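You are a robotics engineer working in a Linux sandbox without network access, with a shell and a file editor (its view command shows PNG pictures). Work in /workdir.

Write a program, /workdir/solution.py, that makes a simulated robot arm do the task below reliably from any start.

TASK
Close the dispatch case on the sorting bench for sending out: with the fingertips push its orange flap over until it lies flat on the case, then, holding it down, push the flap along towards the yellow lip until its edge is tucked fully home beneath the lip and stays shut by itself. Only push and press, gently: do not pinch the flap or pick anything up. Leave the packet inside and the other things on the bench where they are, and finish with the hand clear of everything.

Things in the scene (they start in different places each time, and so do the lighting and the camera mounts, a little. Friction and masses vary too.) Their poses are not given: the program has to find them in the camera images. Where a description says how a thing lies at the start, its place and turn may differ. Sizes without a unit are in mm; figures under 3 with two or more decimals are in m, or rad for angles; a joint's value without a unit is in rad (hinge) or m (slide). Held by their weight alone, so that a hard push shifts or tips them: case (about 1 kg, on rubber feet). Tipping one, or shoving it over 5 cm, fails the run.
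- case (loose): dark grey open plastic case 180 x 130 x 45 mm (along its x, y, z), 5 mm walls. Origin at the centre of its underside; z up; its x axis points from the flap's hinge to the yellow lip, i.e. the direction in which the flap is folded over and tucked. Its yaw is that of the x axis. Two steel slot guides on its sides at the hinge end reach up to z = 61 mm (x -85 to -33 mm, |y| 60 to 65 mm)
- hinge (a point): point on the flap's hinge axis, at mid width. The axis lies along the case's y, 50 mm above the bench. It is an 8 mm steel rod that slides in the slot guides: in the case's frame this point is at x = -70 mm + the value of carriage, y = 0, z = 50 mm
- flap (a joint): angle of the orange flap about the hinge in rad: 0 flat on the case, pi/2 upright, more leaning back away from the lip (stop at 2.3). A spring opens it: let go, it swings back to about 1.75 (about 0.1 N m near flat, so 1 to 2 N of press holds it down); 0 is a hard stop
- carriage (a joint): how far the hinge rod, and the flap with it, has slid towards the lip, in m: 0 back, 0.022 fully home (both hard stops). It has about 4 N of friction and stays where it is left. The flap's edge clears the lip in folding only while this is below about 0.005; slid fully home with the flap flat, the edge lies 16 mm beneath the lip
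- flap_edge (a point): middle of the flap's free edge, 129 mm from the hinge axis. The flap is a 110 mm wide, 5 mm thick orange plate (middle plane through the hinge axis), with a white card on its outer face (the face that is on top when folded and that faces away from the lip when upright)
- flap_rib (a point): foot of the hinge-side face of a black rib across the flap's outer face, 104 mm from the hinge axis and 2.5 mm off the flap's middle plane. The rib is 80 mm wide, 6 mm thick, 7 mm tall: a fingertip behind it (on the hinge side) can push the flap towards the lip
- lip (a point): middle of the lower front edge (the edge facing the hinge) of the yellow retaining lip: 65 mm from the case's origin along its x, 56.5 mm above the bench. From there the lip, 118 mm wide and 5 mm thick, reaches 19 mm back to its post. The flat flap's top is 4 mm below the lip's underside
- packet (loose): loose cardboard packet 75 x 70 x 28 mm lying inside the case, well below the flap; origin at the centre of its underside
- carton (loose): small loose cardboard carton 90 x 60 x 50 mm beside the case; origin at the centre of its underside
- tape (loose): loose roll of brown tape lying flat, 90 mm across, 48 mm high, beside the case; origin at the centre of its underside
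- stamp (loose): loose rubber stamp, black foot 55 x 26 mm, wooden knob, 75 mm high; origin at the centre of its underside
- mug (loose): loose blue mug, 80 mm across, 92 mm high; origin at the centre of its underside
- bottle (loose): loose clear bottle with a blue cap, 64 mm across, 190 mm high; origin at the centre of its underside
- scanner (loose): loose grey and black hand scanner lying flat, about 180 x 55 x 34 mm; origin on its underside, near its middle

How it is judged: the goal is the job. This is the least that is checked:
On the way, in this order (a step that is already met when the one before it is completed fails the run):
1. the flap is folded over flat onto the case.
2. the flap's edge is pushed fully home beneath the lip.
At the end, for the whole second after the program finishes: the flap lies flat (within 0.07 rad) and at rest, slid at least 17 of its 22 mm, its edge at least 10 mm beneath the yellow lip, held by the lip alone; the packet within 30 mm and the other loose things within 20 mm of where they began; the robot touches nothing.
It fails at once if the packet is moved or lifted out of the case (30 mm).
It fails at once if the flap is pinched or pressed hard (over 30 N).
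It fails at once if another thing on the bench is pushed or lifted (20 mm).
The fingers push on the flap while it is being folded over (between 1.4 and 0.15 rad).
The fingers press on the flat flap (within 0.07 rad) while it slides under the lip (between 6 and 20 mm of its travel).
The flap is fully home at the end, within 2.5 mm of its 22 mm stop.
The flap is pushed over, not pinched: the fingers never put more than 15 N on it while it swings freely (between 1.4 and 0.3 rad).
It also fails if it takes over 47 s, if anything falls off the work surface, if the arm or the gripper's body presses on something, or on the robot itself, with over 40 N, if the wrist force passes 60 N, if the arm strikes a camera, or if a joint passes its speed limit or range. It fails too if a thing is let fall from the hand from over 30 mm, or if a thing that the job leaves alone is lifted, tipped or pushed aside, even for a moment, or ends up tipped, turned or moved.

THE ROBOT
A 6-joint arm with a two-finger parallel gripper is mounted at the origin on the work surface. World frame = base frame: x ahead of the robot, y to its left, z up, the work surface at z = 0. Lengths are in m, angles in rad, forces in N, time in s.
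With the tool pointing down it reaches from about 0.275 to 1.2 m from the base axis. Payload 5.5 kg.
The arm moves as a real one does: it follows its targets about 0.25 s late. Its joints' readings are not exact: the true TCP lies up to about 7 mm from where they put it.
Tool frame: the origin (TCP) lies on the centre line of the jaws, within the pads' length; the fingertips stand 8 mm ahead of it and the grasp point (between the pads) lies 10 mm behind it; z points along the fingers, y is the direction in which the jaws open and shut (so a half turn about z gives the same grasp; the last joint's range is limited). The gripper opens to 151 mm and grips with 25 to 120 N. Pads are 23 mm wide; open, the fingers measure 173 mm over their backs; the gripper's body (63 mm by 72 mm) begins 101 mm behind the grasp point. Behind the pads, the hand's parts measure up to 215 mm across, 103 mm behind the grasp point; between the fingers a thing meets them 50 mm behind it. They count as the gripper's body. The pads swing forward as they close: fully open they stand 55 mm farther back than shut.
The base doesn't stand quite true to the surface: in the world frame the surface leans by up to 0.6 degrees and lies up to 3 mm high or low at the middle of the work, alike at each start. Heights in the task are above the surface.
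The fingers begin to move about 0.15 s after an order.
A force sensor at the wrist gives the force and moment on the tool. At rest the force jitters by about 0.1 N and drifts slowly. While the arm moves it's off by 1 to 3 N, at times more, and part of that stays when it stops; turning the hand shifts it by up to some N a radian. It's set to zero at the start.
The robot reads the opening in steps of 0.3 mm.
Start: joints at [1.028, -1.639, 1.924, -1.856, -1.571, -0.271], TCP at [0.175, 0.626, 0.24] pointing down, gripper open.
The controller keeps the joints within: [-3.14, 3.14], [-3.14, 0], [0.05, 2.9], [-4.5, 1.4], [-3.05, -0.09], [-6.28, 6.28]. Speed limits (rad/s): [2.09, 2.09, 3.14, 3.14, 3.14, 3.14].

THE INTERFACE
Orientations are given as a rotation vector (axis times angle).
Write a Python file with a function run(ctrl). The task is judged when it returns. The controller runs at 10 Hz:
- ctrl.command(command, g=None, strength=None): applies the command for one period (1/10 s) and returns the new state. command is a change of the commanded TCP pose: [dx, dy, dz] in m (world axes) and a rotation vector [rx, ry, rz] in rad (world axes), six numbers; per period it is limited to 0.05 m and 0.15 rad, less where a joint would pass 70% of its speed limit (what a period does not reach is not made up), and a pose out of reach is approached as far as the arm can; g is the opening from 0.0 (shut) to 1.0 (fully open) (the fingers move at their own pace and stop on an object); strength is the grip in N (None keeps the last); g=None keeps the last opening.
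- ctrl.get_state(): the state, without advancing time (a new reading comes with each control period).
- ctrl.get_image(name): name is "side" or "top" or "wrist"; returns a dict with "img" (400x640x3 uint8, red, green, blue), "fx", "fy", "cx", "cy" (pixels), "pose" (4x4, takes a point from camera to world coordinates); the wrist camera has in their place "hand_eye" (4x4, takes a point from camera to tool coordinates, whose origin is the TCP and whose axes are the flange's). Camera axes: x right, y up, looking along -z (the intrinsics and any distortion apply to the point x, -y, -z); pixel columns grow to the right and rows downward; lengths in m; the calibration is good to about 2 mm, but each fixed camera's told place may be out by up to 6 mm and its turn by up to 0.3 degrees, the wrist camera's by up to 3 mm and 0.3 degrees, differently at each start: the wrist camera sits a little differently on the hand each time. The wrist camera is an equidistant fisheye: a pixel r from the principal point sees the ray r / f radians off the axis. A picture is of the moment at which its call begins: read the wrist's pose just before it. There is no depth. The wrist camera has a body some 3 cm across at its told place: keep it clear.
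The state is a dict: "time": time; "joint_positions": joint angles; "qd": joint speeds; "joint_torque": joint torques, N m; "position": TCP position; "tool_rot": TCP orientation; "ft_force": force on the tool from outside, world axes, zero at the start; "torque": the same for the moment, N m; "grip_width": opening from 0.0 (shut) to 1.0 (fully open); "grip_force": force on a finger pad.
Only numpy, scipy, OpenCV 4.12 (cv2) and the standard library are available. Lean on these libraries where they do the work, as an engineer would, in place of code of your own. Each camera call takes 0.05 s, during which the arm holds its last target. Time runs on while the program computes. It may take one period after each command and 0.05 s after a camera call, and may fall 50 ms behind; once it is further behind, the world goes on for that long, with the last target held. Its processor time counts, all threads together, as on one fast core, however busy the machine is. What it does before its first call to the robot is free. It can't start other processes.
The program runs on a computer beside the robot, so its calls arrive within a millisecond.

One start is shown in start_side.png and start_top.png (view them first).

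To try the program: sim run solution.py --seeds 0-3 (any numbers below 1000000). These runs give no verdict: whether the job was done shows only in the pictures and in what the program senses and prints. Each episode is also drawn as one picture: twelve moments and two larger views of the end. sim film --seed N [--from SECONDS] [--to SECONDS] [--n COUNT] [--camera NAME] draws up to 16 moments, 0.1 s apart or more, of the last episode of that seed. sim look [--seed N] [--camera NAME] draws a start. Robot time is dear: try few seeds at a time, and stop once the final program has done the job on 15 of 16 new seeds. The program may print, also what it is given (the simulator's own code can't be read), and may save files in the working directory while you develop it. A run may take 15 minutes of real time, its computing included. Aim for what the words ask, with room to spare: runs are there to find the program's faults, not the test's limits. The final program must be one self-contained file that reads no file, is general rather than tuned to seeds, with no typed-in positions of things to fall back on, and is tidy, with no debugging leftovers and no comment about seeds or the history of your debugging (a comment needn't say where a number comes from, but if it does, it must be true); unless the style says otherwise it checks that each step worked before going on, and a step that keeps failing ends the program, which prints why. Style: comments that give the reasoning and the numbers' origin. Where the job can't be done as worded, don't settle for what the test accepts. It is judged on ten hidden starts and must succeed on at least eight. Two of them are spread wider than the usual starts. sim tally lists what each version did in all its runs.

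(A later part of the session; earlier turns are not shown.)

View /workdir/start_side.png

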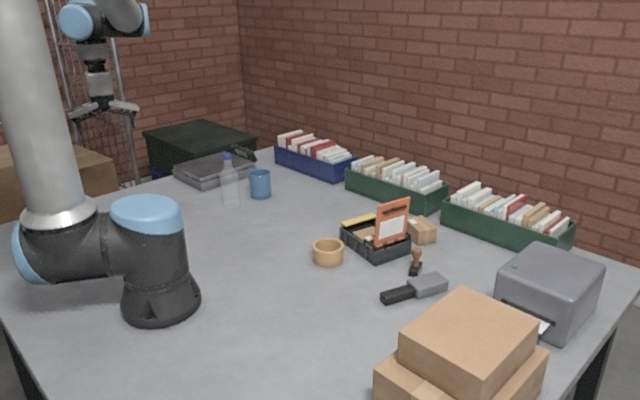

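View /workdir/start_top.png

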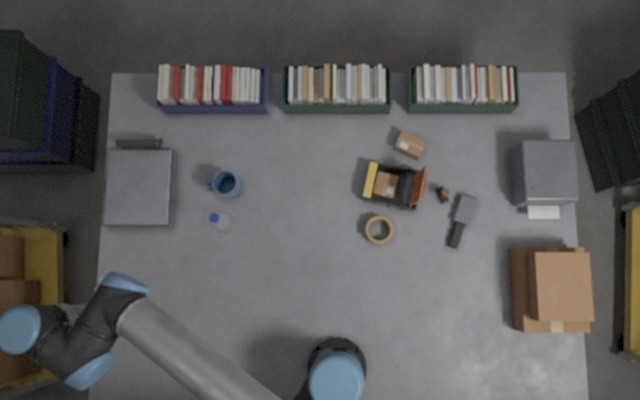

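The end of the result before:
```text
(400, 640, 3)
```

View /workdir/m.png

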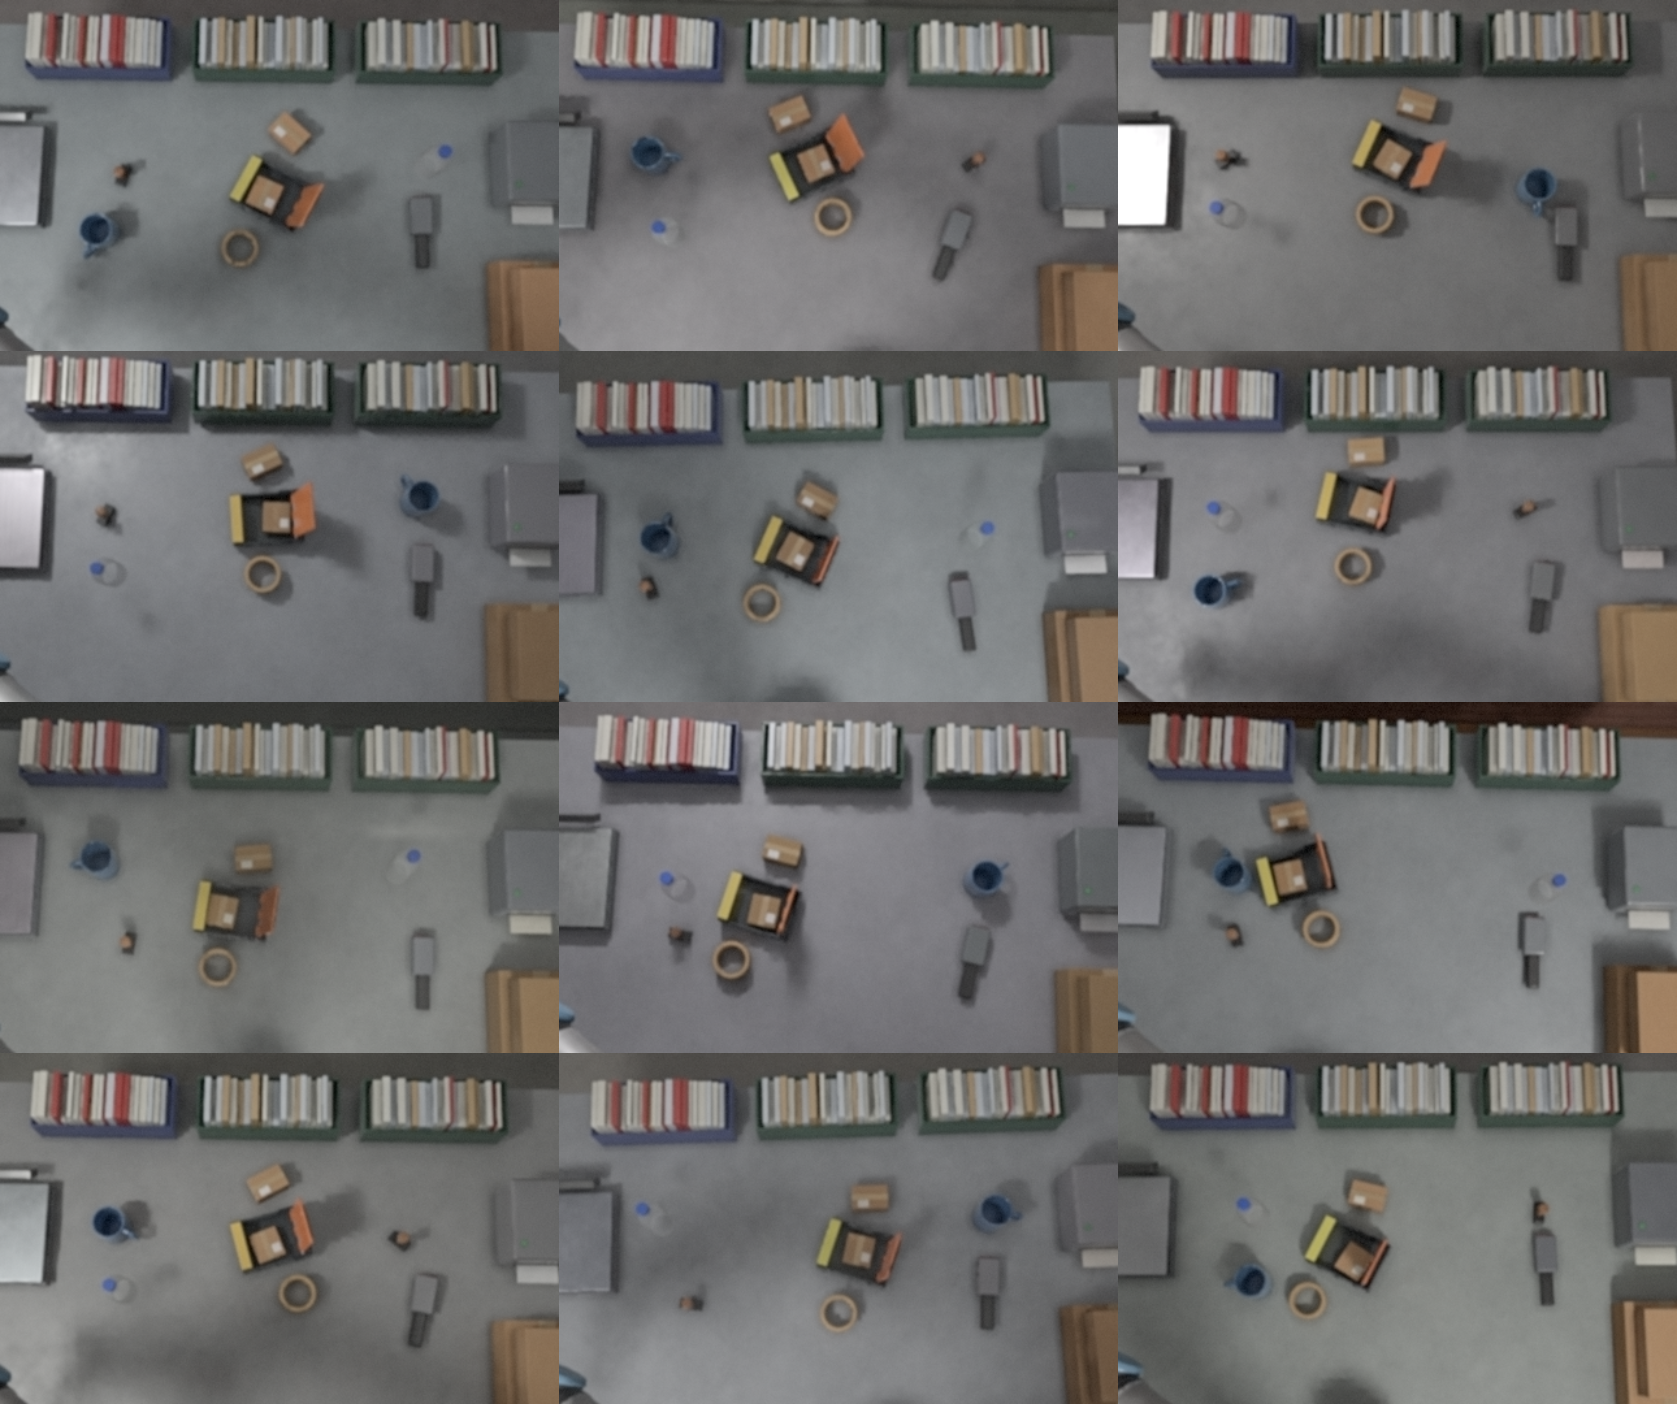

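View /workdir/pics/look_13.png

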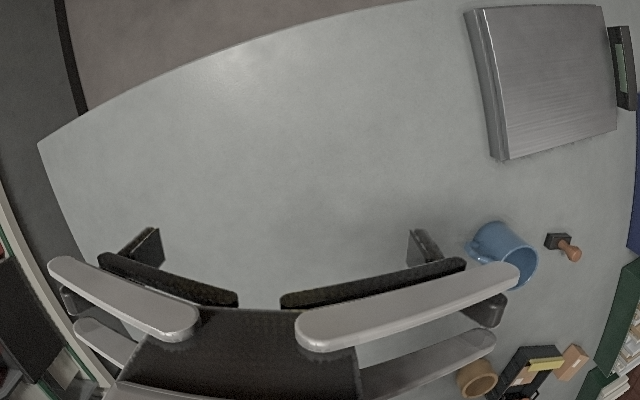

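```bash
cd /workdir; mkdir -p d; cat > p0.py <<'E'
import numpy as np, pickle, cv2
def run(ctrl):
    np.set_printoptions(precision=4,suppress=True)
    print(ctrl.get_state())
    out={}
    for n in ("top","side","wrist"):
        im=ctrl.get_image(n); out[n]=im
        print(n,{k:v for k,v in im.items() if k!='img'})
    for i in range(25):
        s=ctrl.command([0]*6,g=0.0,strength=25); print(s['time'],s['grip_width'],s['position'],s['ft_force'],s['grip_force'])
    out['w2']=ctrl.get_image('wrist')
    cv2.imwrite('d/w2.png',out['w2']['img'][...,::-1])
    pickle.dump(out,open('d/p0.pk','wb'))
E
sim run p0.py --seeds 0
```

```text
seed 0: ran (4.0 s)
  peaks (forces smoothed over 0.04 s; joint_speed as a share of its limit): {'wrist_N': 0.24, 'joint_speed': 0.0}
  printed:
    {'time': 0.0, 'joint_positions': array([ 1.028 , -1.6387,  1.9242, -1.8563, -1.5708, -0.271 ]), 'qd': array([ 0.0008, -0.0004, -0.0012, -0.0008, -0.001 , -0.0001]), 'joint_torque': array([ -0.1496, -40.7552, -47.0377,  -4.5275,  -0.0223,   0.01  ]), 'position': array([0.1745, 0.6261, 0.24  ]), 'tool_rot': array([ 2.5019,  1.9   , -0.    ]), 'ft_force': array([0., 0., 0.]), 'torque': array([-0.    , -0.0005,  0.0003]), 'grip_force': 0.0, 'grip_width': 0.9990716180371354}
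    top {'fx': 500.63092646397286, 'fy': 500.63092646397286, 'cx': 331.65018250524344, 'cy': 202.06762721903507, 'pose': array([[ 0.011 ,  0.9894, -0.1445,  0.2949],
           [-0.9999,  0.0104, -0.0045, -0.0108],
           [-0.003 ,  0.1445,  0.9895,  1.6571],
           [ 0.    ,  0.    ,  0.    ,  1.    ]])}
    side {'fx': 485.4113761763003, 'fy': 485.4113761763003, 'cx': 318.13187415256795, 'cy': 198.97441747065992, 'pose': array([[ 0.731 ,  0.2906, -0.6174, -0.3932],
           [-0.6821,  0.2871, -0.6725, -1.0014],
           [-0.0182,  0.9128,  0.4081,  0.7276],
           [ 0.    ,  0.    ,  0.    ,  1.    ]])}
    wrist {'fx': 323.0825731423208, 'fy': 323.0825731423208, 'cx': 319.51575646011105, 'cy': 196.07253397450876, 'hand_eye': array([[-0.0002,  0.9478,  0.319 ,  0.0852],
           [ 1.    ,  0.0004, -0.0005,  0.0233],
           [-0.0006,  0.319 , -0.9478, -0.2158],
           [ 0.    ,  0.    ,  0.    ,  1.    ]])}
    0.25 0.9990716180371354 [0.1745 0.6261 0.24  ] [-0.0511 -0.0867  0.0052] 0.0
    0.35 0.9713196286472149 [0.1745 0.6262 0.24  ] [0.0523 0.1996 0.0954] 0.0
    0.45 0.8899137931034484 [0.1745 0.6261 0.24  ] [ 0.0773 -0.0501  0.0534] 0.0
    0.55 0.7881564986737402 [0.1745 0.6261 0.24  ] [-0.039  -0.1267 -0.0634] 0.0
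    0.65 0.6623474801061008 [0.1745 0.6262 0.24  ] [-0.0231  0.0012  0.0481] 0.0
    0.75 0.534688328912467 [0.1745 0.6262 0.24  ] [ 0.1053  0.0703 -0.0645] 0.0
    0.85 0.4273806366047746 [0.1745 0.6262 0.24  ] [ 0.0199 -0.0062 -0.1569] 0.0
    0.95 0.3219230769230769 [0.1745 0.6262 0.24  ] [ 0.0121 -0.1077 -0.0643] 0.0
    1.05 0.21461538461538465 [0.1745 0.6262 0.24  ] [-0.0194 -0.0692 -0.1047] 0.0
    1.15 0.109157824933687 [0.1745 0.6261 0.24  ] [ 0.0658  0.0191 -0.1156] 0.0
    1.25 0.00740053050397878 [0.1745 0.6261 0.24  ] [ 0.0134  0.0056 -0.0676] 0.0
    1.35 0.0 [0.1745 0.6262 0.24  ] [ 0.1079 -0.1405  0.0523] 0.0
    1.45 0.0 [0.1745 0.6261 0.24  ] [0.0072 0.0168 0.0445] 0.0
    1.55 0.0 [0.1745 0.6261 0.24  ] [ 0.0957 -0.045  -0.0234] 0.0
    1.65 -0.0 [0.1745 0.6262 0.24  ] [0.0625 0.1597 0.0313] 0.0
    1.75 0.0 [0.1745 0.6261 0.24  ] [ 0.2499  0.0593 -0.1142] 0.0
    1.85 -0.0 [0.1745 0.6261 0.24  ] [ 0.1663  0.2262 -0.0401] 0.0
    1.95 0.0 [0.1745 0.6261 0.24  ] [0.1813 0.0731 0.0633] 0.0
    2.05 0.0 [0.1745 0.6261 0.24  ] [ 0.0588 -0.0664 -0.1178] 0.0
    2.15 0.0 [0.1745 0.6262 0.24  ] [ 0.0865  0.0986 -0.1775] 0.0
    2.25 0.0 [0.1745 0.6262 0.24  ] [-0.0034  0.1313 -0.0819] 0.0
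    2.35 0.0 [0.1745 0.6262 0.24  ] [ 0.0976 -0.0318  0.0798] 0.0
    2.45 -0.0 [0.1745 0.6261 0.24  ] [ 0.0445  0.149  -0.0769] 0.0
    2.55 -0.0 [0.1745 0.6261 0.24  ] [ 0.0915  0.0294 -0.1666] 0.0
    2.65 0.0 [0.1745 0.6262 0.24  ] [ 0.1946  0.0842 -0.0956] 0.0
seed 0 drawn, picture: /workdir/pics/film_1_0.png
1 run
```

View /workdir/d/w2.png

View /workdir/pics/film_1_0.png

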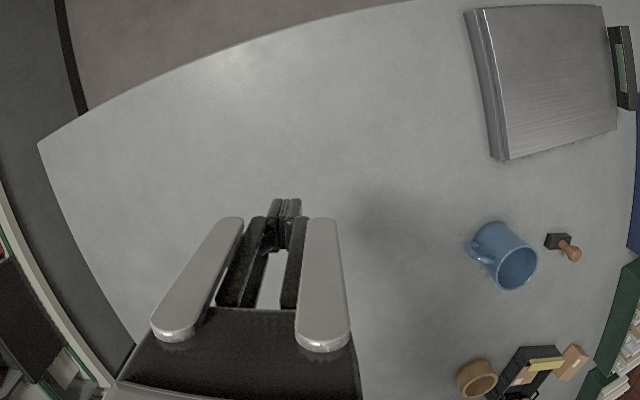

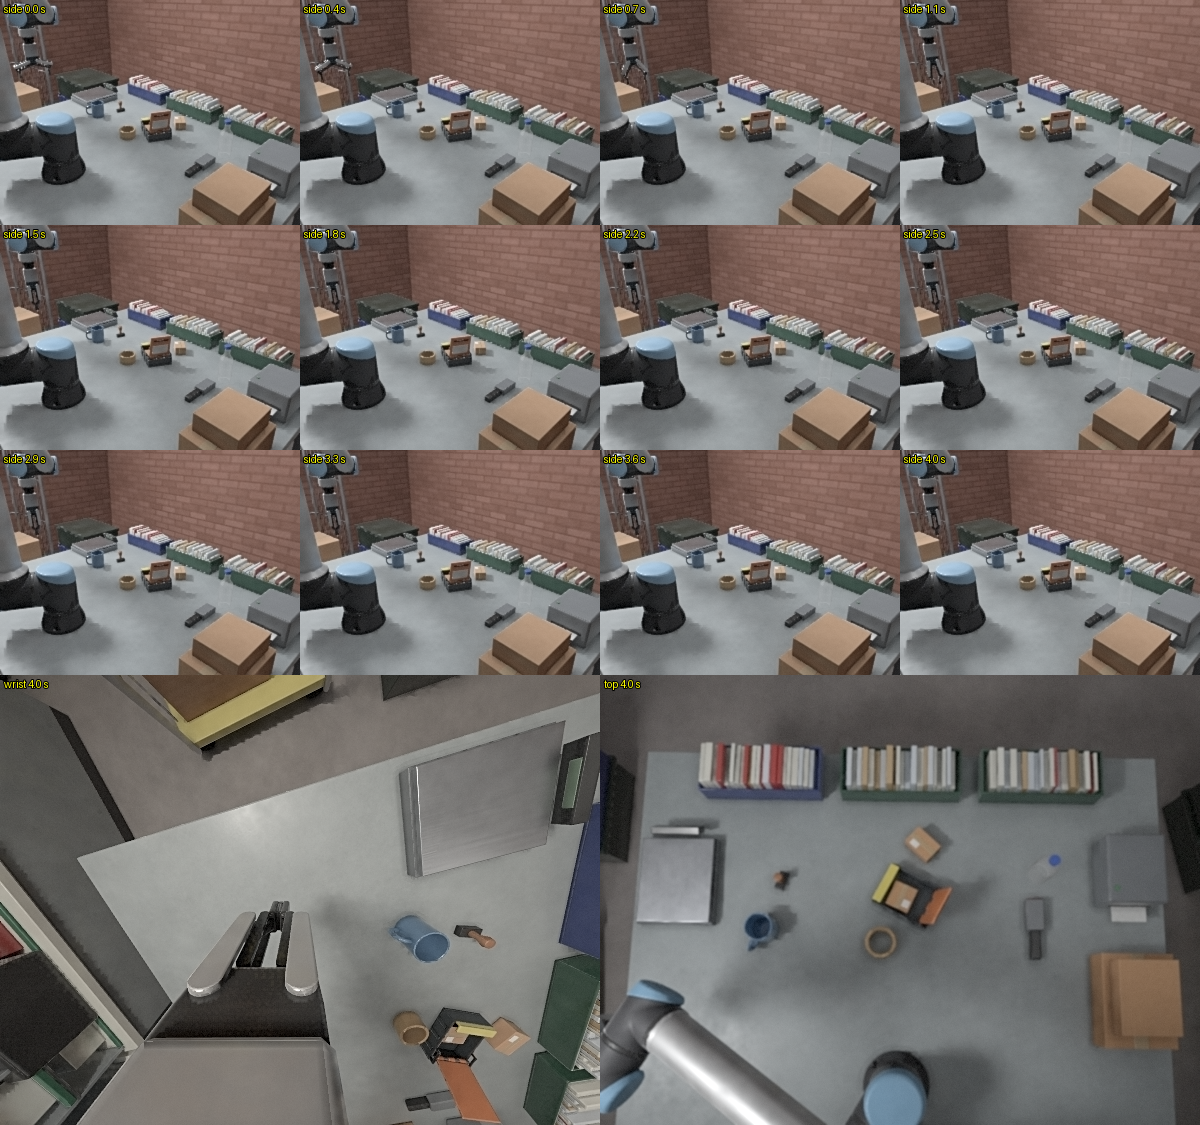

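```bash
cd /workdir; for i in $(seq 0 11); do cp pics/look_$((i+1)).png d/top$i.png; done; time (for s in $(seq 12 59); do f=$(sim look --seed $s --camera top | awk '{print $2}'); cp $f d/top$s.png; done)
cat > t1.py <<'E'
import cv2,numpy as np
T=[]
for s in range(60):
    im=cv2.imread(f'd/top{s}.png'); h=cv2.cvtColor(im,cv2.COLOR_BGR2HSV)
    o=[]
    for nm,lo,hi in (('Y',(20,100,70),(36,255,255)),('O',(2,125,60),(14,255,255))):
        m=cv2.inRange(h,lo,hi); m[:125]=0; m[:,:130]=0; m[:,490:]=0
        n,l,st,c=cv2.connectedComponentsWithStats(m); k=1+st[1:,4].argmax()
        o+= [nm,st[k,4],c[k].round(),np.median(h[l==k],0)]
        if nm=='Y': cx,cy=c[k].astype(int)
    print(s,*o)
    T.append(cv2.resize(im[cy-45:cy+45,cx-30:cx+100],None,fx=2,fy=2))
cv2.imwrite('m.png',np.vstack([np.hstack(T[i:i+6]) for i in range(0,60,6)]))
E
python3 t1.py
```

View /workdir/m.png

```text
0 Y 218 [320. 188.] [ 26. 110. 170.] O 245 [364. 208.] [ 10. 141. 135.]
1 Y 156 [303. 184.] [ 27. 109. 172.] O 506 [349. 160.] [ 10. 147. 152.]
2 Y 258 [322. 160.] [ 23. 115. 177.] O 265 [369. 176.] [ 11. 138. 173.]
3 Y 222 [313. 178.] [ 22. 109. 173.] O 385 [363. 172.] [ 11. 145. 161.]
4 Y 241 [291. 195.] [ 23. 109. 168.] O 57 [333. 211.] [  8. 135.  92.]
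5 Y 245 [291. 161.] [ 23. 113. 186.] O 28 [339. 166.] [  8. 133.  76.]
6 Y 252 [286. 207.] [ 24. 113. 159.] O 132 [336. 210.] [ 10. 129. 102.]
7 Y 211 [262. 200.] [ 24. 108. 183.] O 14 [298. 220.] [ 10. 137.  64.]
8 Y 255 [245. 188.] [ 26. 113. 173.] O 3 [284. 166.] [ 10. 129.  89.]
9 Y 247 [316. 197.] [ 22. 114. 179.] O 196 [361. 183.] [ 10. 140. 159.]

real	1m14.598s
user	0m1.290s
sys	0m0.348s
Traceback (most recent call last):
  File "/workdir/t1.py", line 8, in <module>
    n,l,st,c=cv2.connectedComponentsWithStats(m); k=1+st[1:,4].argmax()
                                                      ~~~~~~~~~~~~~~~^^
ValueError: attempt to get argmax of an empty sequence
```

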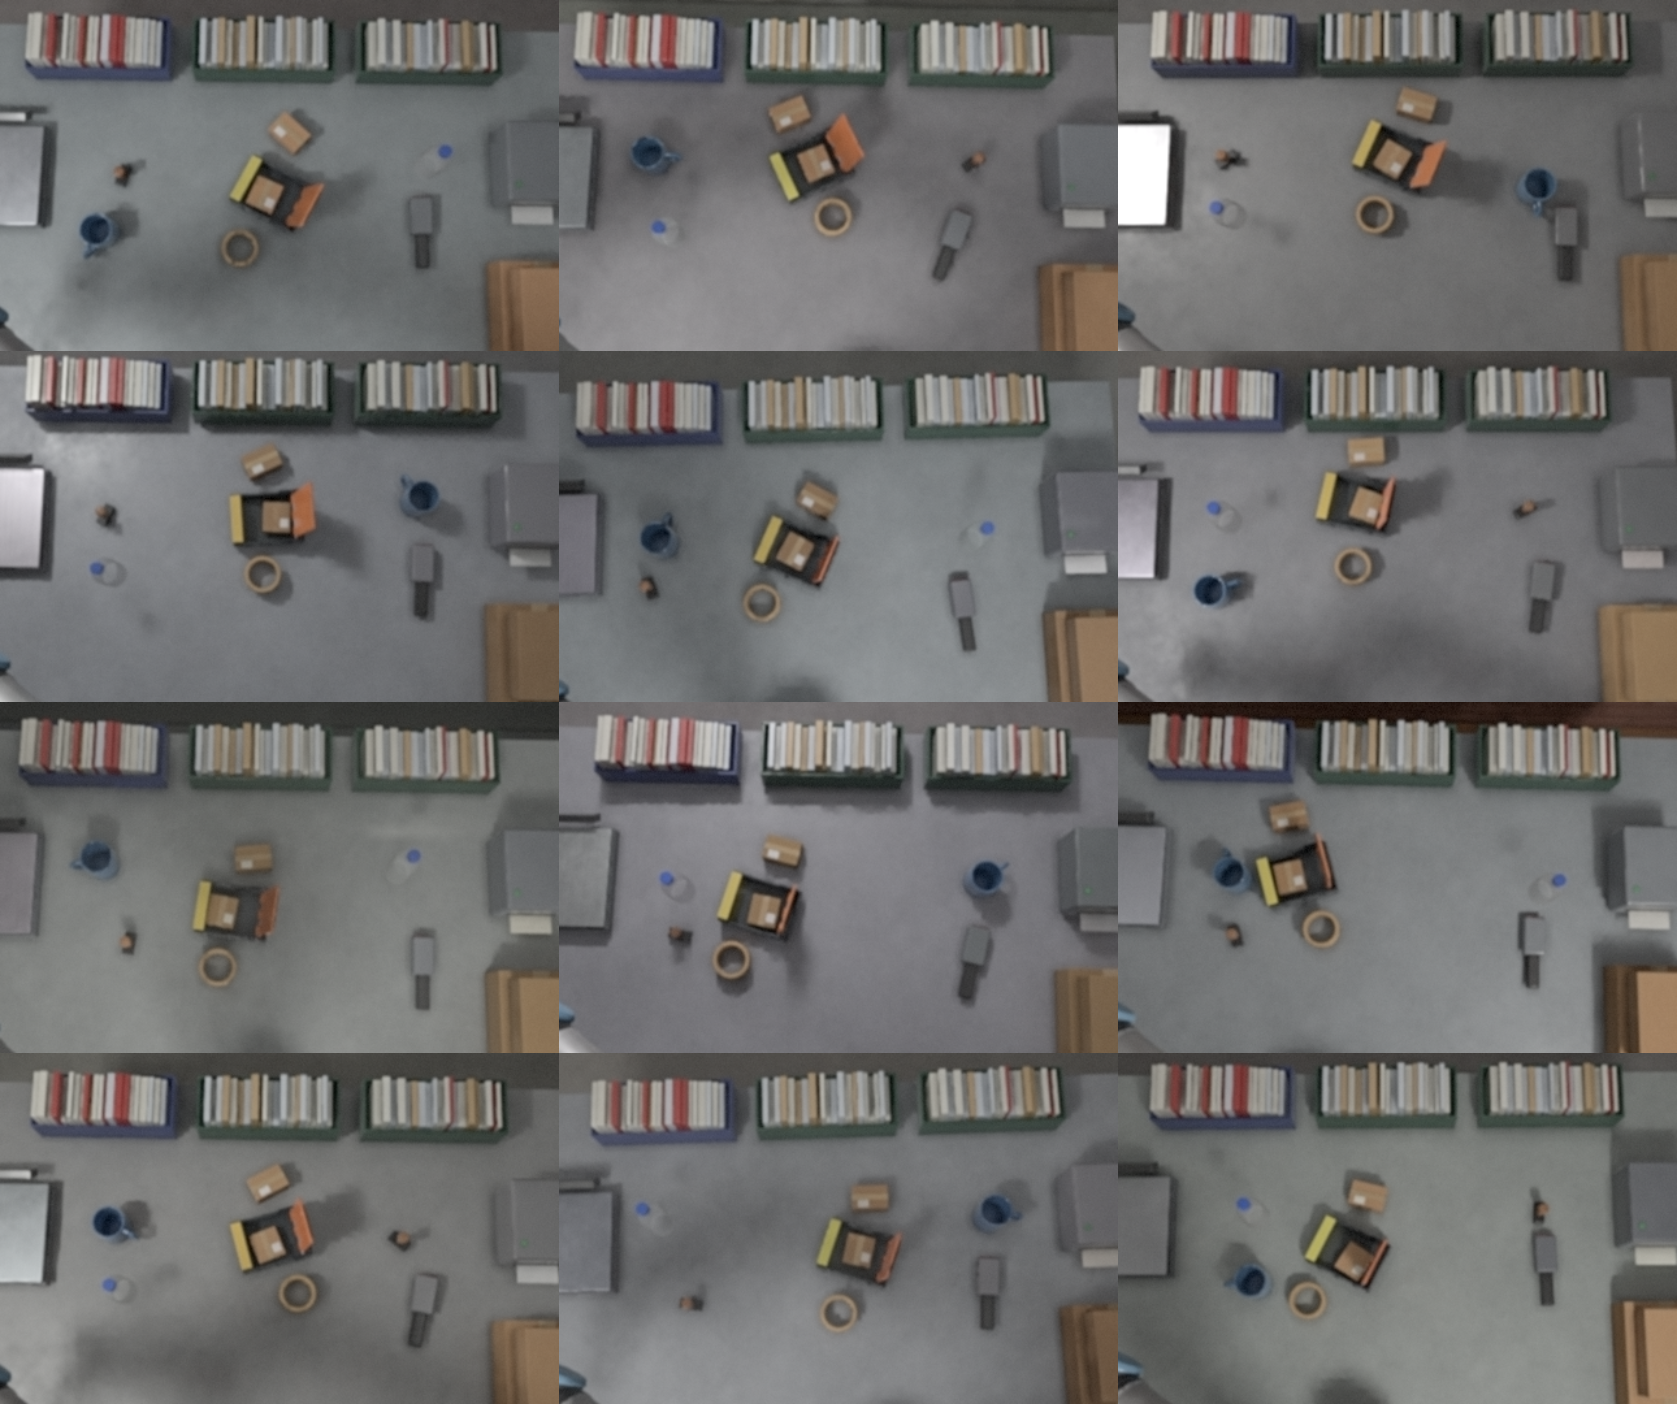

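```bash
cd /workdir; cat > vis.py <<'E'
import cv2
import numpy as np
from scipy.ndimage import map_coordinates
from scipy.optimize import least_squares
from scipy.spatial.transform import Rotation

LIP_X=0.065; LIP_TOP=0.0615; LIP_WIDTH=.118; LIP_DEPTH=.025
class Failed(Exception): pass
class View:
    def __init__(self, shot, state=None):
        self.rgb = shot["img"]
        self.focal = np.array([shot["fx"], shot["fy"]])
        self.centre = np.array([shot["cx"], shot["cy"]])
        self.fisheye = "hand_eye" in shot
        if self.fisheye:
            tool = np.eye(4)
            tool[:3, :3] = Rotation.from_rotvec(state["tool_rot"]).as_matrix()
            tool[:3, 3] = state["position"]
            pose = tool @ shot["hand_eye"]
        else:
            pose = np.asarray(shot["pose"])
        self.axes = pose[:3, :3] * [1, -1, -1]
        self.origin = pose[:3, 3]
    def project(self, points):
        p = (points - self.origin) @ self.axes
        if self.fisheye:
            r = np.maximum(np.hypot(p[..., 0], p[..., 1]), 1e-9)
            scale = np.arctan2(r, p[..., 2]) / r
        else:
            scale = 1 / p[..., 2]
        return self.centre + self.focal * p[..., :2] * scale[..., None]
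    def on_plane(self, pixels, z):
        xy = (pixels - self.centre) / self.focal
        if self.fisheye:
            r = np.maximum(np.linalg.norm(xy, axis=1), 1e-9)
            rays = np.c_[xy * (np.sin(r) / r)[:, None], np.cos(r)]
        else:
            rays = np.c_[xy, np.ones(len(xy))]
        rays = rays @ self.axes.T
        return self.origin + rays * ((z - self.origin[2]) / rays[:, 2:])
    def sample(self, image, points):
        uv = self.project(points)
        return map_coordinates(image, [uv[..., 1], uv[..., 0]], order=1, output=float, mode="nearest")
class Case:
    def __init__(self, origin, yaw):
        self.origin=np.asarray(origin,float); self.yaw=yaw
        self.axes=Rotation.from_euler("z",yaw).as_matrix()
    def world(self,p): return self.origin+np.asarray(p)@self.axes.T
    def local(self,p): return (p-self.origin)@self.axes
def find_case(view,dbg=False):
    hsv=cv2.cvtColor(cv2.GaussianBlur(view.rgb,(3,3),0),cv2.COLOR_RGB2HSV)
    mask=cv2.inRange(hsv,(19,70,80),(40,255,255))
    n,labels,stats,_=cv2.connectedComponentsWithStats(mask)
    walls=np.array([[x,y,0.04] for x in np.linspace(-.05,.05,11) for y in (-.06,.06)])
    best=[]
    for k in 1+np.flatnonzero(stats[1:,4]>80):
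        v,u=np.nonzero(labels==k)
        p=view.on_plane(np.c_[u,v],LIP_TOP)[:,:2]
        var,vec=np.linalg.eigh(np.cov(p.T))
        depth,width=np.sqrt(12*var)
        if not(.09<width<.15 and .012<depth<.045): continue
        for x in (vec[:,0],-vec[:,0]):
            case=Case([*(p.mean(0)-x*(LIP_X+LIP_DEPTH/2)),0],np.arctan2(x[1],x[0]))
            dark=np.median(view.sample(hsv[...,2],case.world(walls)))/np.median(hsv[v,u,2])
            best.append((dark,case,width,depth,np.median(hsv[v,u],0)))
    best.sort(key=lambda b:b[0])
    if dbg: print([round(float(b[0]),2) for b in best],np.round(best[0][2:4],3),best[0][4],best[0][1].origin.round(3),np.degrees(best[0][1].yaw).round())
    return best[0][1]
E
cat > t1.py <<'E'
from vis import *
import pickle
sh=pickle.load(open('d/p0.pk','rb'))['top'];T=[]
for s in range(60):
    im=cv2.imread(f'd/top{s}.png'); sh['img']=im[...,::-1].copy(); v=View(sh); print(s,end=' ');c=find_case(v,1)
    q=v.project(c.world([[-.09,-.065,.045],[.09,-.065,.045],[.09,.065,.045],[-.09,.065,.045]]))
    for p in q.round().astype(int): im[p[1],p[0]]=(0,255,0)
    cx,cy=q.mean(0).astype(int)
    T.append(cv2.resize(im[cy-40:cy+40,cx-50:cx+90],None,fx=2,fy=2))
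cv2.imwrite('m.png',np.vstack([np.hstack(T[i:i+6]) for i in range(0,60,6)]))
E
python3 t1.py
```

View /workdir/m.png

```text
0 [0.33, 0.78, 0.81, 0.96] [0.121 0.029] [ 26. 106. 164.] [ 0.54 -0.03  0.  ] 62.0
1 [0.32, 0.69] [0.124 0.031] [ 27.  98. 165.] [0.617 0.021 0.   ] 116.0
2 [0.29, 0.7] [0.122 0.032] [ 23. 112. 169.] [ 0.635 -0.038  0.   ] 67.0
3 [0.23, 0.8] [0.12  0.028] [ 22. 105. 167.] [ 0.61  -0.017  0.   ] 95.0
4 [0.35, 0.72] [0.12  0.034] [ 23. 102. 155.] [0.521 0.058 0.   ] 68.0
5 [0.35, 0.73, 0.77, 1.22] [0.12  0.031] [ 23.  109.  177.5] [0.646 0.057 0.   ] 79.0
6 [0.41, 0.82] [0.121 0.034] [ 24.  109.  152.5] [0.503 0.067 0.   ] 84.0
7 [0.27, 0.75] [0.118 0.029] [ 24. 103. 177.] [0.512 0.15  0.   ] 73.0
8 [0.34, 0.65] [0.122 0.034] [ 26.  110.  159.5] [0.594 0.205 0.   ] 107.0
9 [0.33, 0.75] [0.122 0.031] [ 22. 110. 171.] [ 0.561 -0.025  0.   ] 106.0
10 [0.39, 0.73, 0.83, 0.86] [0.117 0.029] [ 28.  97. 152.] [ 0.526 -0.096  0.   ] 72.0
11 [0.3, 0.73, 0.77, 0.77] [0.121 0.036] [ 28. 100. 162.] [0.525 0.077 0.   ] 64.0
12 [0.22, 0.75] [0.119 0.035] [ 26.  97. 164.] [0.497 0.001 0.   ] 71.0
13 [0.36, 0.78] [0.12  0.029] [ 24. 100. 156.] [ 0.61  -0.028  0.   ] 78.0
14 [0.23, 0.76] [0.121 0.035] [ 23. 102. 163.] [0.502 0.031 0.   ] 110.0
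15 [0.32, 0.71] [0.114 0.034] [ 27.  88. 168.] [0.555 0.044 0.   ] 65.0
16 [0.27, 0.76] [0.118 0.034] [ 26.  97. 164.] [ 0.582 -0.066  0.   ] 82.0
17 [0.4, 0.74] [0.121 0.03 ] [ 23. 102. 167.] [ 0.517 -0.106  0.   ] 82.0
18 [0.42, 0.69] [0.12  0.034] [ 25. 108. 146.] [ 0.471 -0.073  0.   ] 68.0
19 [0.33, 0.72] [0.117 0.036] [ 21.  95. 157.] [0.443 0.172 0.   ] 65.0
20 [0.4, 0.77] [0.12  0.037] [ 24.   97.  163.5] [ 0.533 -0.071  0.   ] 91.0
21 [0.32, 0.79] [0.121 0.03 ] [ 21. 101. 171.] [ 0.552 -0.085  0.   ] 65.0
22 [0.26, 0.72] [0.12  0.031] [ 24. 103. 178.] [ 0.598 -0.182  0.   ] 99.0
23 [0.28, 0.74] [0.12  0.032] [ 24. 102. 170.] [0.56  0.047 0.   ] 68.0
24 [0.31, 0.71] [0.12  0.029] [ 24. 104. 167.] [ 0.608 -0.091  0.   ] 91.0
25 [0.31, 0.76] [0.114 0.033] [ 21.  90. 176.] [ 0.636 -0.207  0.   ] 82.0
26 [0.4, 0.68, 0.69, 0.78] [0.12  0.034] [ 28. 102. 149.] [ 0.504 -0.167  0.   ] 103.0
27 [0.29, 0.72] [0.118 0.03 ] [ 25. 103. 189.] [ 0.608 -0.175  0.   ] 79.0
28 [0.26, 0.71] [0.118 0.034] [ 21.  99. 170.] [0.483 0.121 0.   ] 64.0
29 [0.24, 0.74] [0.121 0.029] [ 26. 104. 169.] [ 0.53  -0.072  0.   ] 78.0
30 [0.28, 0.71] [0.122 0.035] [ 27.  96. 166.] [0.568 0.008 0.   ] 97.0
31 [0.39, 0.78] [0.122 0.036] [ 23. 102. 171.] [ 0.574 -0.214  0.   ] 91.0
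32 [0.33, 0.79] [0.123 0.03 ] [ 24. 115. 164.] [0.594 0.043 0.   ] 80.0
33 [0.35, 0.6] [0.123 0.034] [ 26. 103. 171.] [0.615 0.064 0.   ] 75.0
34 [0.36, 0.75] [0.116 0.034] [ 23.  91. 161.] [0.451 0.003 0.   ] 100.0
35 [0.42, 0.66] [0.12  0.031] [ 24.  94. 169.] [0.459 0.006 0.   ] 117.0
36 [0.36, 0.69] [0.116 0.031] [ 25.  93. 178.] [ 0.445 -0.087  0.   ] 84.0
37 [0.3, 0.73] [0.12 0.03] [ 27. 101. 187.] [0.463 0.114 0.   ] 104.0
38 [0.32, 0.72] [0.115 0.037] [ 25. 103. 171.] [ 0.554 -0.073  0.   ] 96.0
39 [0.22, 0.75] [0.118 0.036] [ 22.   96.  164.5] [0.582 0.017 0.   ] 78.0
40 [0.36, 0.76] [0.12 0.03] [ 28.  99. 171.] [0.503 0.054 0.   ] 66.0
41 [0.4, 0.79] [0.114 0.033] [ 23.  94. 164.] [0.566 0.001 0.   ] 110.0
42 [0.32, 0.78] [0.113 0.032] [ 22.  92. 169.] [ 0.609 -0.017  0.   ] 100.0
43 [0.36, 0.67] [0.122 0.033] [ 24. 107. 157.] [ 0.482 -0.067  0.   ] 110.0
44 [0.23, 0.74] [0.121 0.031] [ 25. 104. 166.] [ 0.615 -0.101  0.   ] 117.0
45 [0.35, 0.75] [0.123 0.031] [ 23. 103. 187.] [ 0.51 -0.09  0.  ] 108.0
46 [0.3, 0.87] [0.118 0.031] [ 24. 106. 153.] [ 0.588 -0.145  0.   ] 99.0
47 [0.28, 0.73] [0.121 0.031] [ 22. 110. 176.] [0.458 0.083 0.   ] 69.0
48 [0.26, 0.74] [0.122 0.029] [ 25. 106. 169.] [0.575 0.027 0.   ] 100.0
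49 [0.33, 0.71] [0.118 0.03 ] [ 23. 100. 181.] [0.514 0.045 0.   ] 99.0
50 [0.38, 0.67] [0.119 0.035] [ 28.   92.5 167. ] [0.594 0.144 0.   ] 118.0
51 [0.31, 0.7, 0.71, 1.02] [0.124 0.031] [ 22.  112.  175.5] [ 0.631 -0.004  0.   ] 76.0
52 [0.25, 0.73] [0.119 0.034] [ 25.  99. 162.] [0.497 0.126 0.   ] 61.0
53 [0.35, 0.73] [0.121 0.036] [ 23.  97. 162.] [0.526 0.045 0.   ] 115.0
54 [0.39, 0.62, 0.69, 0.82] [0.119 0.03 ] [ 24.  94. 158.] [ 0.564 -0.061  0.   ] 96.0
55 [0.41, 0.72] [0.12 0.03] [ 25. 107. 151.] [0.523 0.068 0.   ] 75.0
56 [0.29, 0.7, 0.75, 0.76] [0.121 0.032] [ 22. 105. 156.] [ 0.632 -0.103  0.   ] 104.0
57 [0.32, 0.75] [0.12  0.029] [ 27. 101. 135.] [ 0.593 -0.047  0.   ] 80.0
58 [0.39, 0.77] [0.123 0.033] [ 23. 104. 147.] [0.587 0.02  0.   ] 74.0
59 [0.3, 0.75] [0.119 0.029] [ 20. 103. 177.] [0.503 0.011 0.   ] 83.0
```

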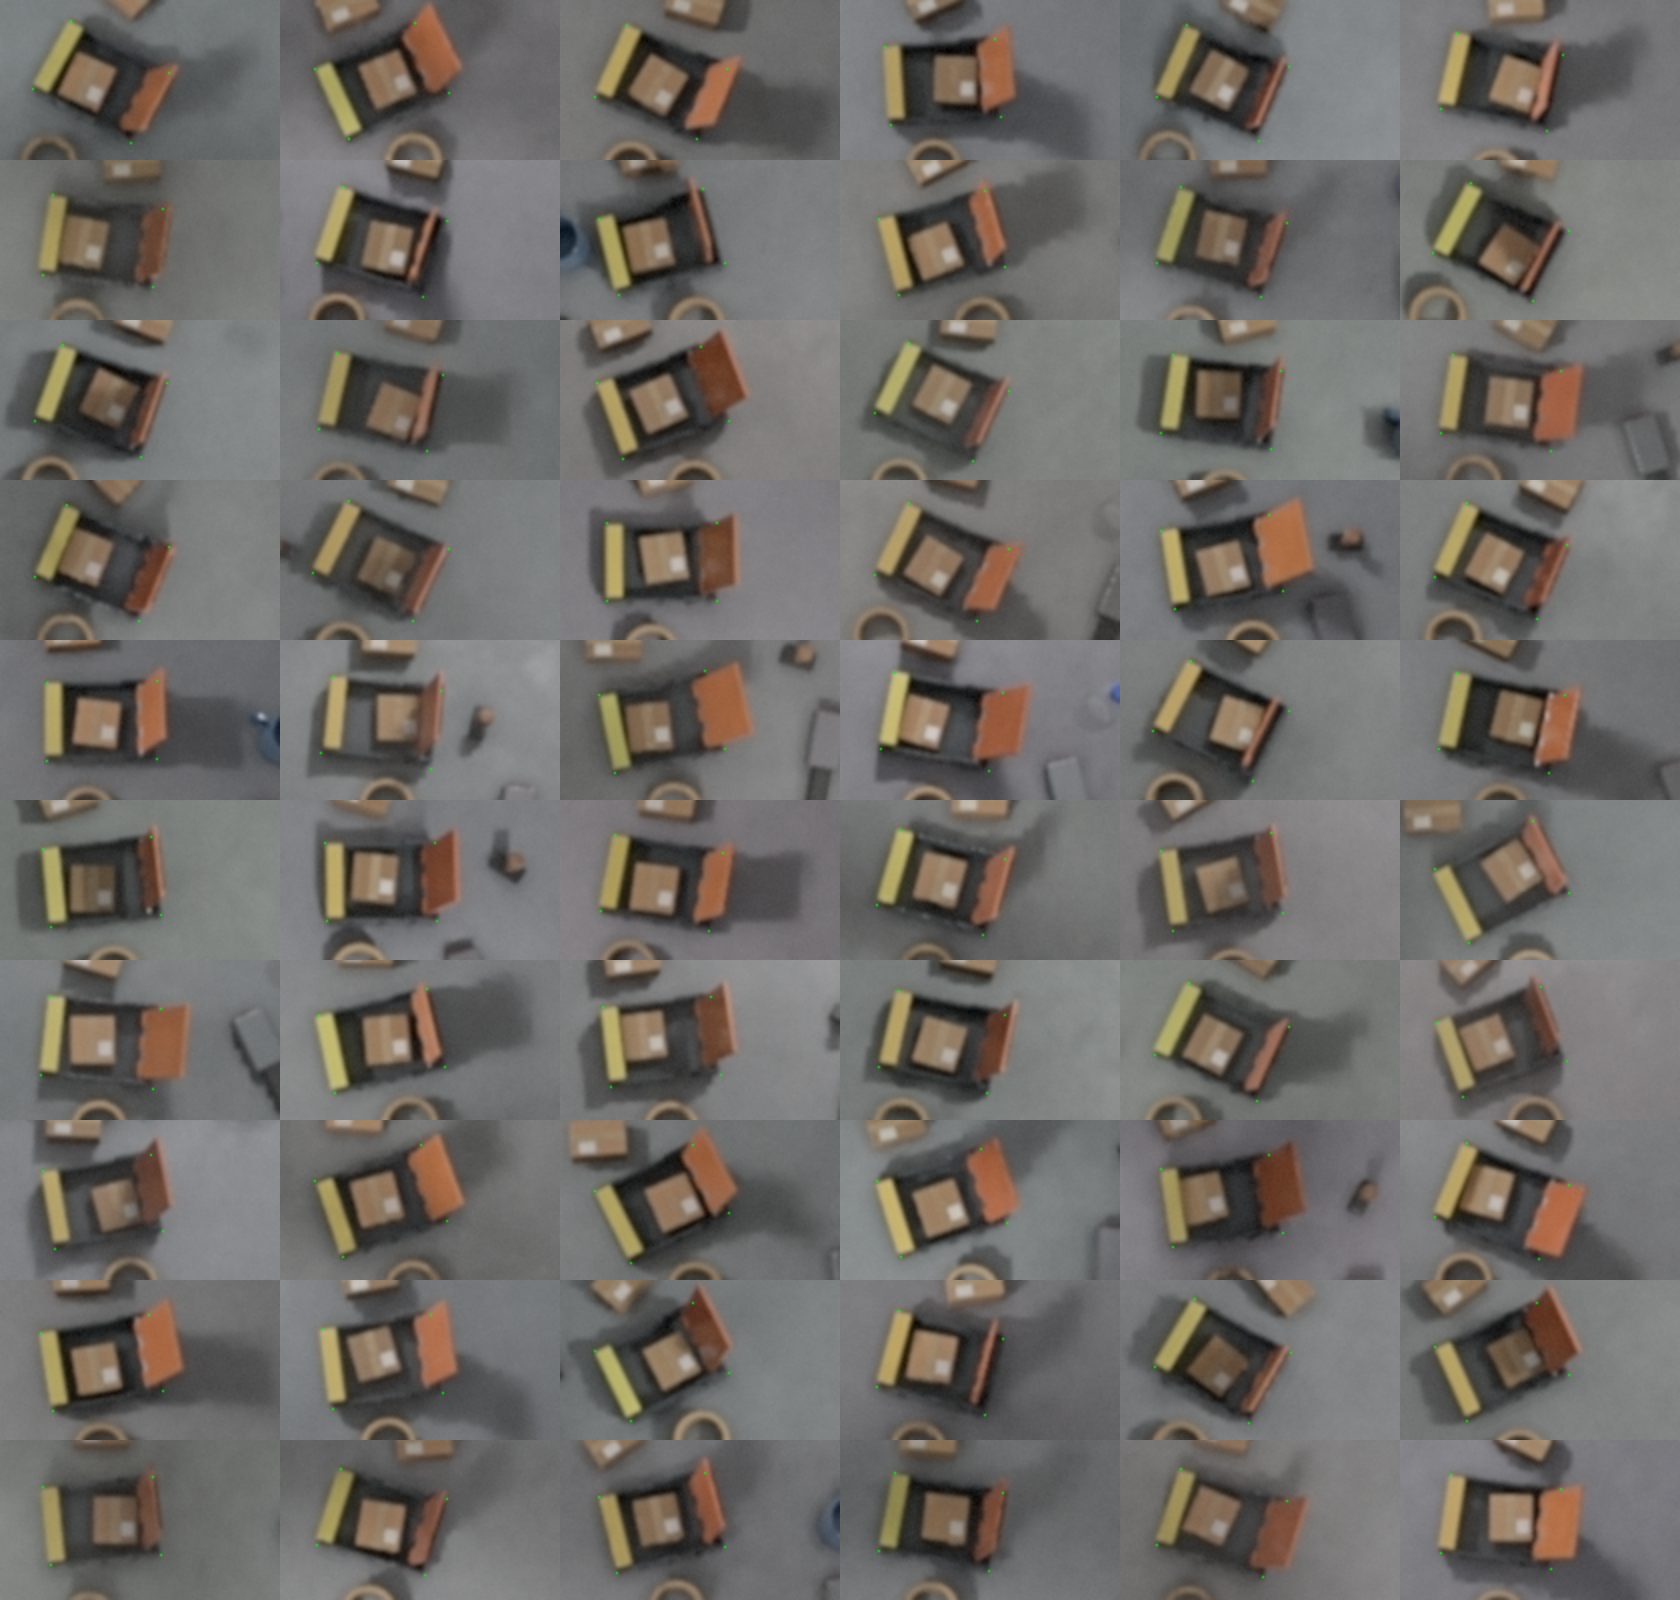

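```bash
cd /workdir; cat vis.py > p1.py; cat >> p1.py <<'E'
import pickle
def run(ctrl):
    np.set_printoptions(precision=4,suppress=True)
    s=ctrl.get_state(); top=ctrl.get_image('top'); case=find_case(View(top),1)
    P=s['position'].copy(); R=Rotation.from_rotvec(s['tool_rot'])
    Rg=Rotation.from_matrix(case.axes*[1,-1,-1])
    def go(p,T,g=0):
        nonlocal P,R
        n=int(T*10); u=np.diff((1-np.cos(np.linspace(0,np.pi,n+1)))/2)
        d=np.r_[p-P,(Rg*R.inv()).as_rotvec()]
        for k in u: ctrl.command(d*k,g=g,strength=25)
        P=p;R=Rg
        for i in range(8):
            s=ctrl.command(np.zeros(6)); print(round(s['time'],2),(s['position']-P)*1e3,(Rotation.from_rotvec(s['tool_rot'])*Rg.inv()).magnitude().round(4),s['ft_force'])
        return s
    out=[top]
    for p,T in (([-.02,0,.24],3),([-.09,0,.24],.8),([-.16,0,.24],.8)):
        s=go(case.world(p),T); out.append((ctrl.get_image('wrist'),s))
    pickle.dump(out,open('d/p1_%d.pk'%round(np.degrees(case.yaw)),'wb'))
E
sed -i 's/\.magnitude()\.round(4)/.magnitude()/' p1.py; sim run p1.py --seeds 0-1; python3 -c "
import pickle,glob,cv2,numpy as np
cv2.imwrite('m.png',np.hstack([np.vstack([a['img'] for a,s in pickle.load(open(f,'rb'))[1:]]) for f in glob.glob('d/p1_*')])[...,::-1])"
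```

View /workdir/m.png

```text
seed 0: ran (8.5 s)
  peaks (forces smoothed over 0.04 s; joint_speed as a share of its limit): {'wrist_N': 0.8, 'joint_speed': 0.43}
  printed:
    [0.33, 0.78, 0.81, 0.96] [0.121 0.029] [ 26. 106. 164.] [ 0.54 -0.03  0.  ] 62.0
    3.15 [-3.8799  7.9406  0.0573] 0.0023354303580753574 [ 0.4334 -0.6265 -0.6339]
    3.25 [-1.9336  3.9625  0.0336] 0.001084537276641969 [ 0.2491 -0.4633  0.2418]
    3.35 [-0.9096  1.9058  0.0314] 0.0005157629082116606 [-0.245  -0.4524  0.0703]
    3.45 [-0.4297  0.9047  0.0135] 0.0002326686286199359 [-0.4444  0.0755  0.0831]
    3.55 [-0.2017  0.4398  0.0173] 0.00011200663267277512 [-0.377   0.1968 -0.1517]
    3.65 [-0.076   0.1985  0.0112] 5.95704810091145e-05 [-0.5526  0.3118 -0.2319]
    3.75 [-0.0453  0.1058  0.0189] 1.6353837687538677e-05 [-0.4265  0.3784 -0.3456]
    3.85 [-0.028   0.0554  0.0151] 1.260152040395691e-05 [-0.467   0.2919 -0.1612]
    4.8 [4.4014 7.7554 0.0386] 0.0001742581383871121 [-0.6845 -0.6099 -0.6598]
    4.9 [2.2083 3.9145 0.0217] 0.00017448975800092679 [ 0.044  -0.3974 -0.1138]
    5.0 [1.0735 1.8869 0.0345] 0.00013577054008427283 [-0.0695 -0.1826 -0.3178]
    5.1 [0.516  0.8869 0.0128] 0.00013396672384182856 [-0.418   0.1068 -0.5309]
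    5.2 [0.2509 0.4187 0.0336] 7.17817997667234e-05 [-0.329  -0.2172 -0.3371]
    5.3 [ 0.1024  0.2199 -0.0019] 4.043709853526876e-05 [-0.0457  0.0252 -0.2336]
    5.4 [0.0524 0.0983 0.0193] 6.164264813563643e-05 [-0.2778  0.1999 -0.2896]
    5.5 [0.0349 0.0462 0.0136] 6.970089064334597e-05 [-0.3035 -0.0047 -0.2397]
    6.45 [4.4155 7.7655 0.04  ] 0.000193948655613612 [-0.3761 -0.0167 -0.3011]
    6.55 [2.2105 3.901  0.0067] 0.0002189311260707263 [-0.9046 -0.7245 -0.3207]
    6.65 [1.0743 1.8681 0.0027] 0.00021255421008423164 [ 0.1109  0.0228 -0.2503]
    6.75 [0.504  0.8914 0.0114] 0.00012494167877283345 [-0.0264  0.3853 -0.1062]
    6.85 [0.2411 0.4274 0.0037] 9.618021761041182e-05 [ 0.0537  0.4012 -0.1351]
    6.95 [0.1174 0.2007 0.0121] 7.05955981764983e-05 [-0.2956  0.5797 -0.0491]
    7.05 [0.0498 0.0957 0.0132] 4.456386354271171e-05 [-0.2132  0.3909 -0.1702]
    7.15 [0.0181 0.0534 0.0039] 6.235327559620426e-05 [-0.3279  0.5984 -0.2435]
seed 1: ran (8.5 s)
  peaks (forces smoothed over 0.04 s; joint_speed as a share of its limit): {'wrist_N': 0.8, 'joint_speed': 0.38}
  printed:
    [0.34, 0.69] [0.122 0.031] [ 27.  98. 165.] [0.619 0.013 0.   ] 116.0
    3.15 [-5.0411  7.4199  0.0522] 0.008739741968337511 [0.9122 0.3496 0.324 ]
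    3.25 [-2.4947  3.6556  0.0248] 0.0044683716439881775 [ 0.9235  0.7263 -0.6981]
    3.35 [-1.1974  1.7579  0.0001] 0.002208034140221891 [-0.3054 -0.0134 -0.1662]
    3.45 [-0.5623  0.8351  0.0065] 0.0010444724674237157 [-0.0198  0.7388  0.3074]
    3.55 [-0.2581  0.3762 -0.0102] 0.0005112871531423682 [ 0.345   0.9622 -0.1898]
    3.65 [-0.0947  0.1591  0.0219] 0.000252956916494974 [ 0.312   0.8077 -0.3269]
    3.75 [-0.0542  0.0756  0.01  ] 0.00012398973166903303 [ 0.5434  0.8952 -0.2651]
    3.85 [-0.0225  0.0501  0.0146] 5.475953193117346e-05 [ 0.3356  1.0471 -0.2784]
    4.8 [-3.8613  8.092   0.0151] 0.000109218479260264 [0.661  0.1285 0.5233]
    4.9 [-1.9381  4.0577 -0.0012] 0.00013781314708112482 [0.33   0.1378 0.2882]
    5.0 [-0.9388  1.9622 -0.0077] 9.209608503038598e-05 [-0.0183 -0.2459  0.3098]
    5.1 [-0.434   0.9341 -0.0168] 6.528896962073403e-05 [0.2959 0.6314 0.0019]
    5.2 [-0.2042  0.4362 -0.0024] 2.6149849478434243e-05 [0.2743 0.6788 0.3325]
    5.3 [-0.0983  0.2047 -0.0276] 4.6447096876863686e-05 [0.2937 0.6095 0.353 ]
    5.4 [-0.0437  0.0679  0.0197] 3.793197044668488e-05 [0.2624 0.6138 0.3259]
    5.5 [-0.0246  0.0258 -0.0026] 2.0906595723341292e-05 [0.2703 0.6206 0.4177]
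    6.45 [-3.8628  8.0899  0.0238] 0.00011186227542105403 [ 0.9381  0.0937 -0.4287]
    6.55 [-1.9327  4.0423 -0.0059] 0.00011210843296266766 [0.6178 0.8932 0.2721]
    6.65 [-0.9453  1.9519 -0.0158] 0.00011243323902283989 [0.632  0.289  0.0327]
    6.75 [-0.4507  0.914  -0.0232] 8.549616623126548e-05 [0.5279 0.5979 0.1969]
    6.85 [-0.1936  0.4202  0.0174] 4.875589010841766e-05 [ 0.4029  0.8747 -0.0329]
    6.95 [-0.0833  0.196   0.0201] 3.332214196110904e-05 [0.3604 0.8788 0.0646]
    7.05 [-0.0477  0.0796 -0.0142] 3.240820768378912e-05 [ 0.6753  0.6766 -0.0477]
    7.15 [-0.022   0.0427  0.004 ] 1.105604421900017e-05 [0.5305 0.7644 0.1531]
seed 0 drawn, picture: /workdir/pics/film_3_0.png
seed 1 drawn, picture: /workdir/pics/film_3_1.png
2 run
```

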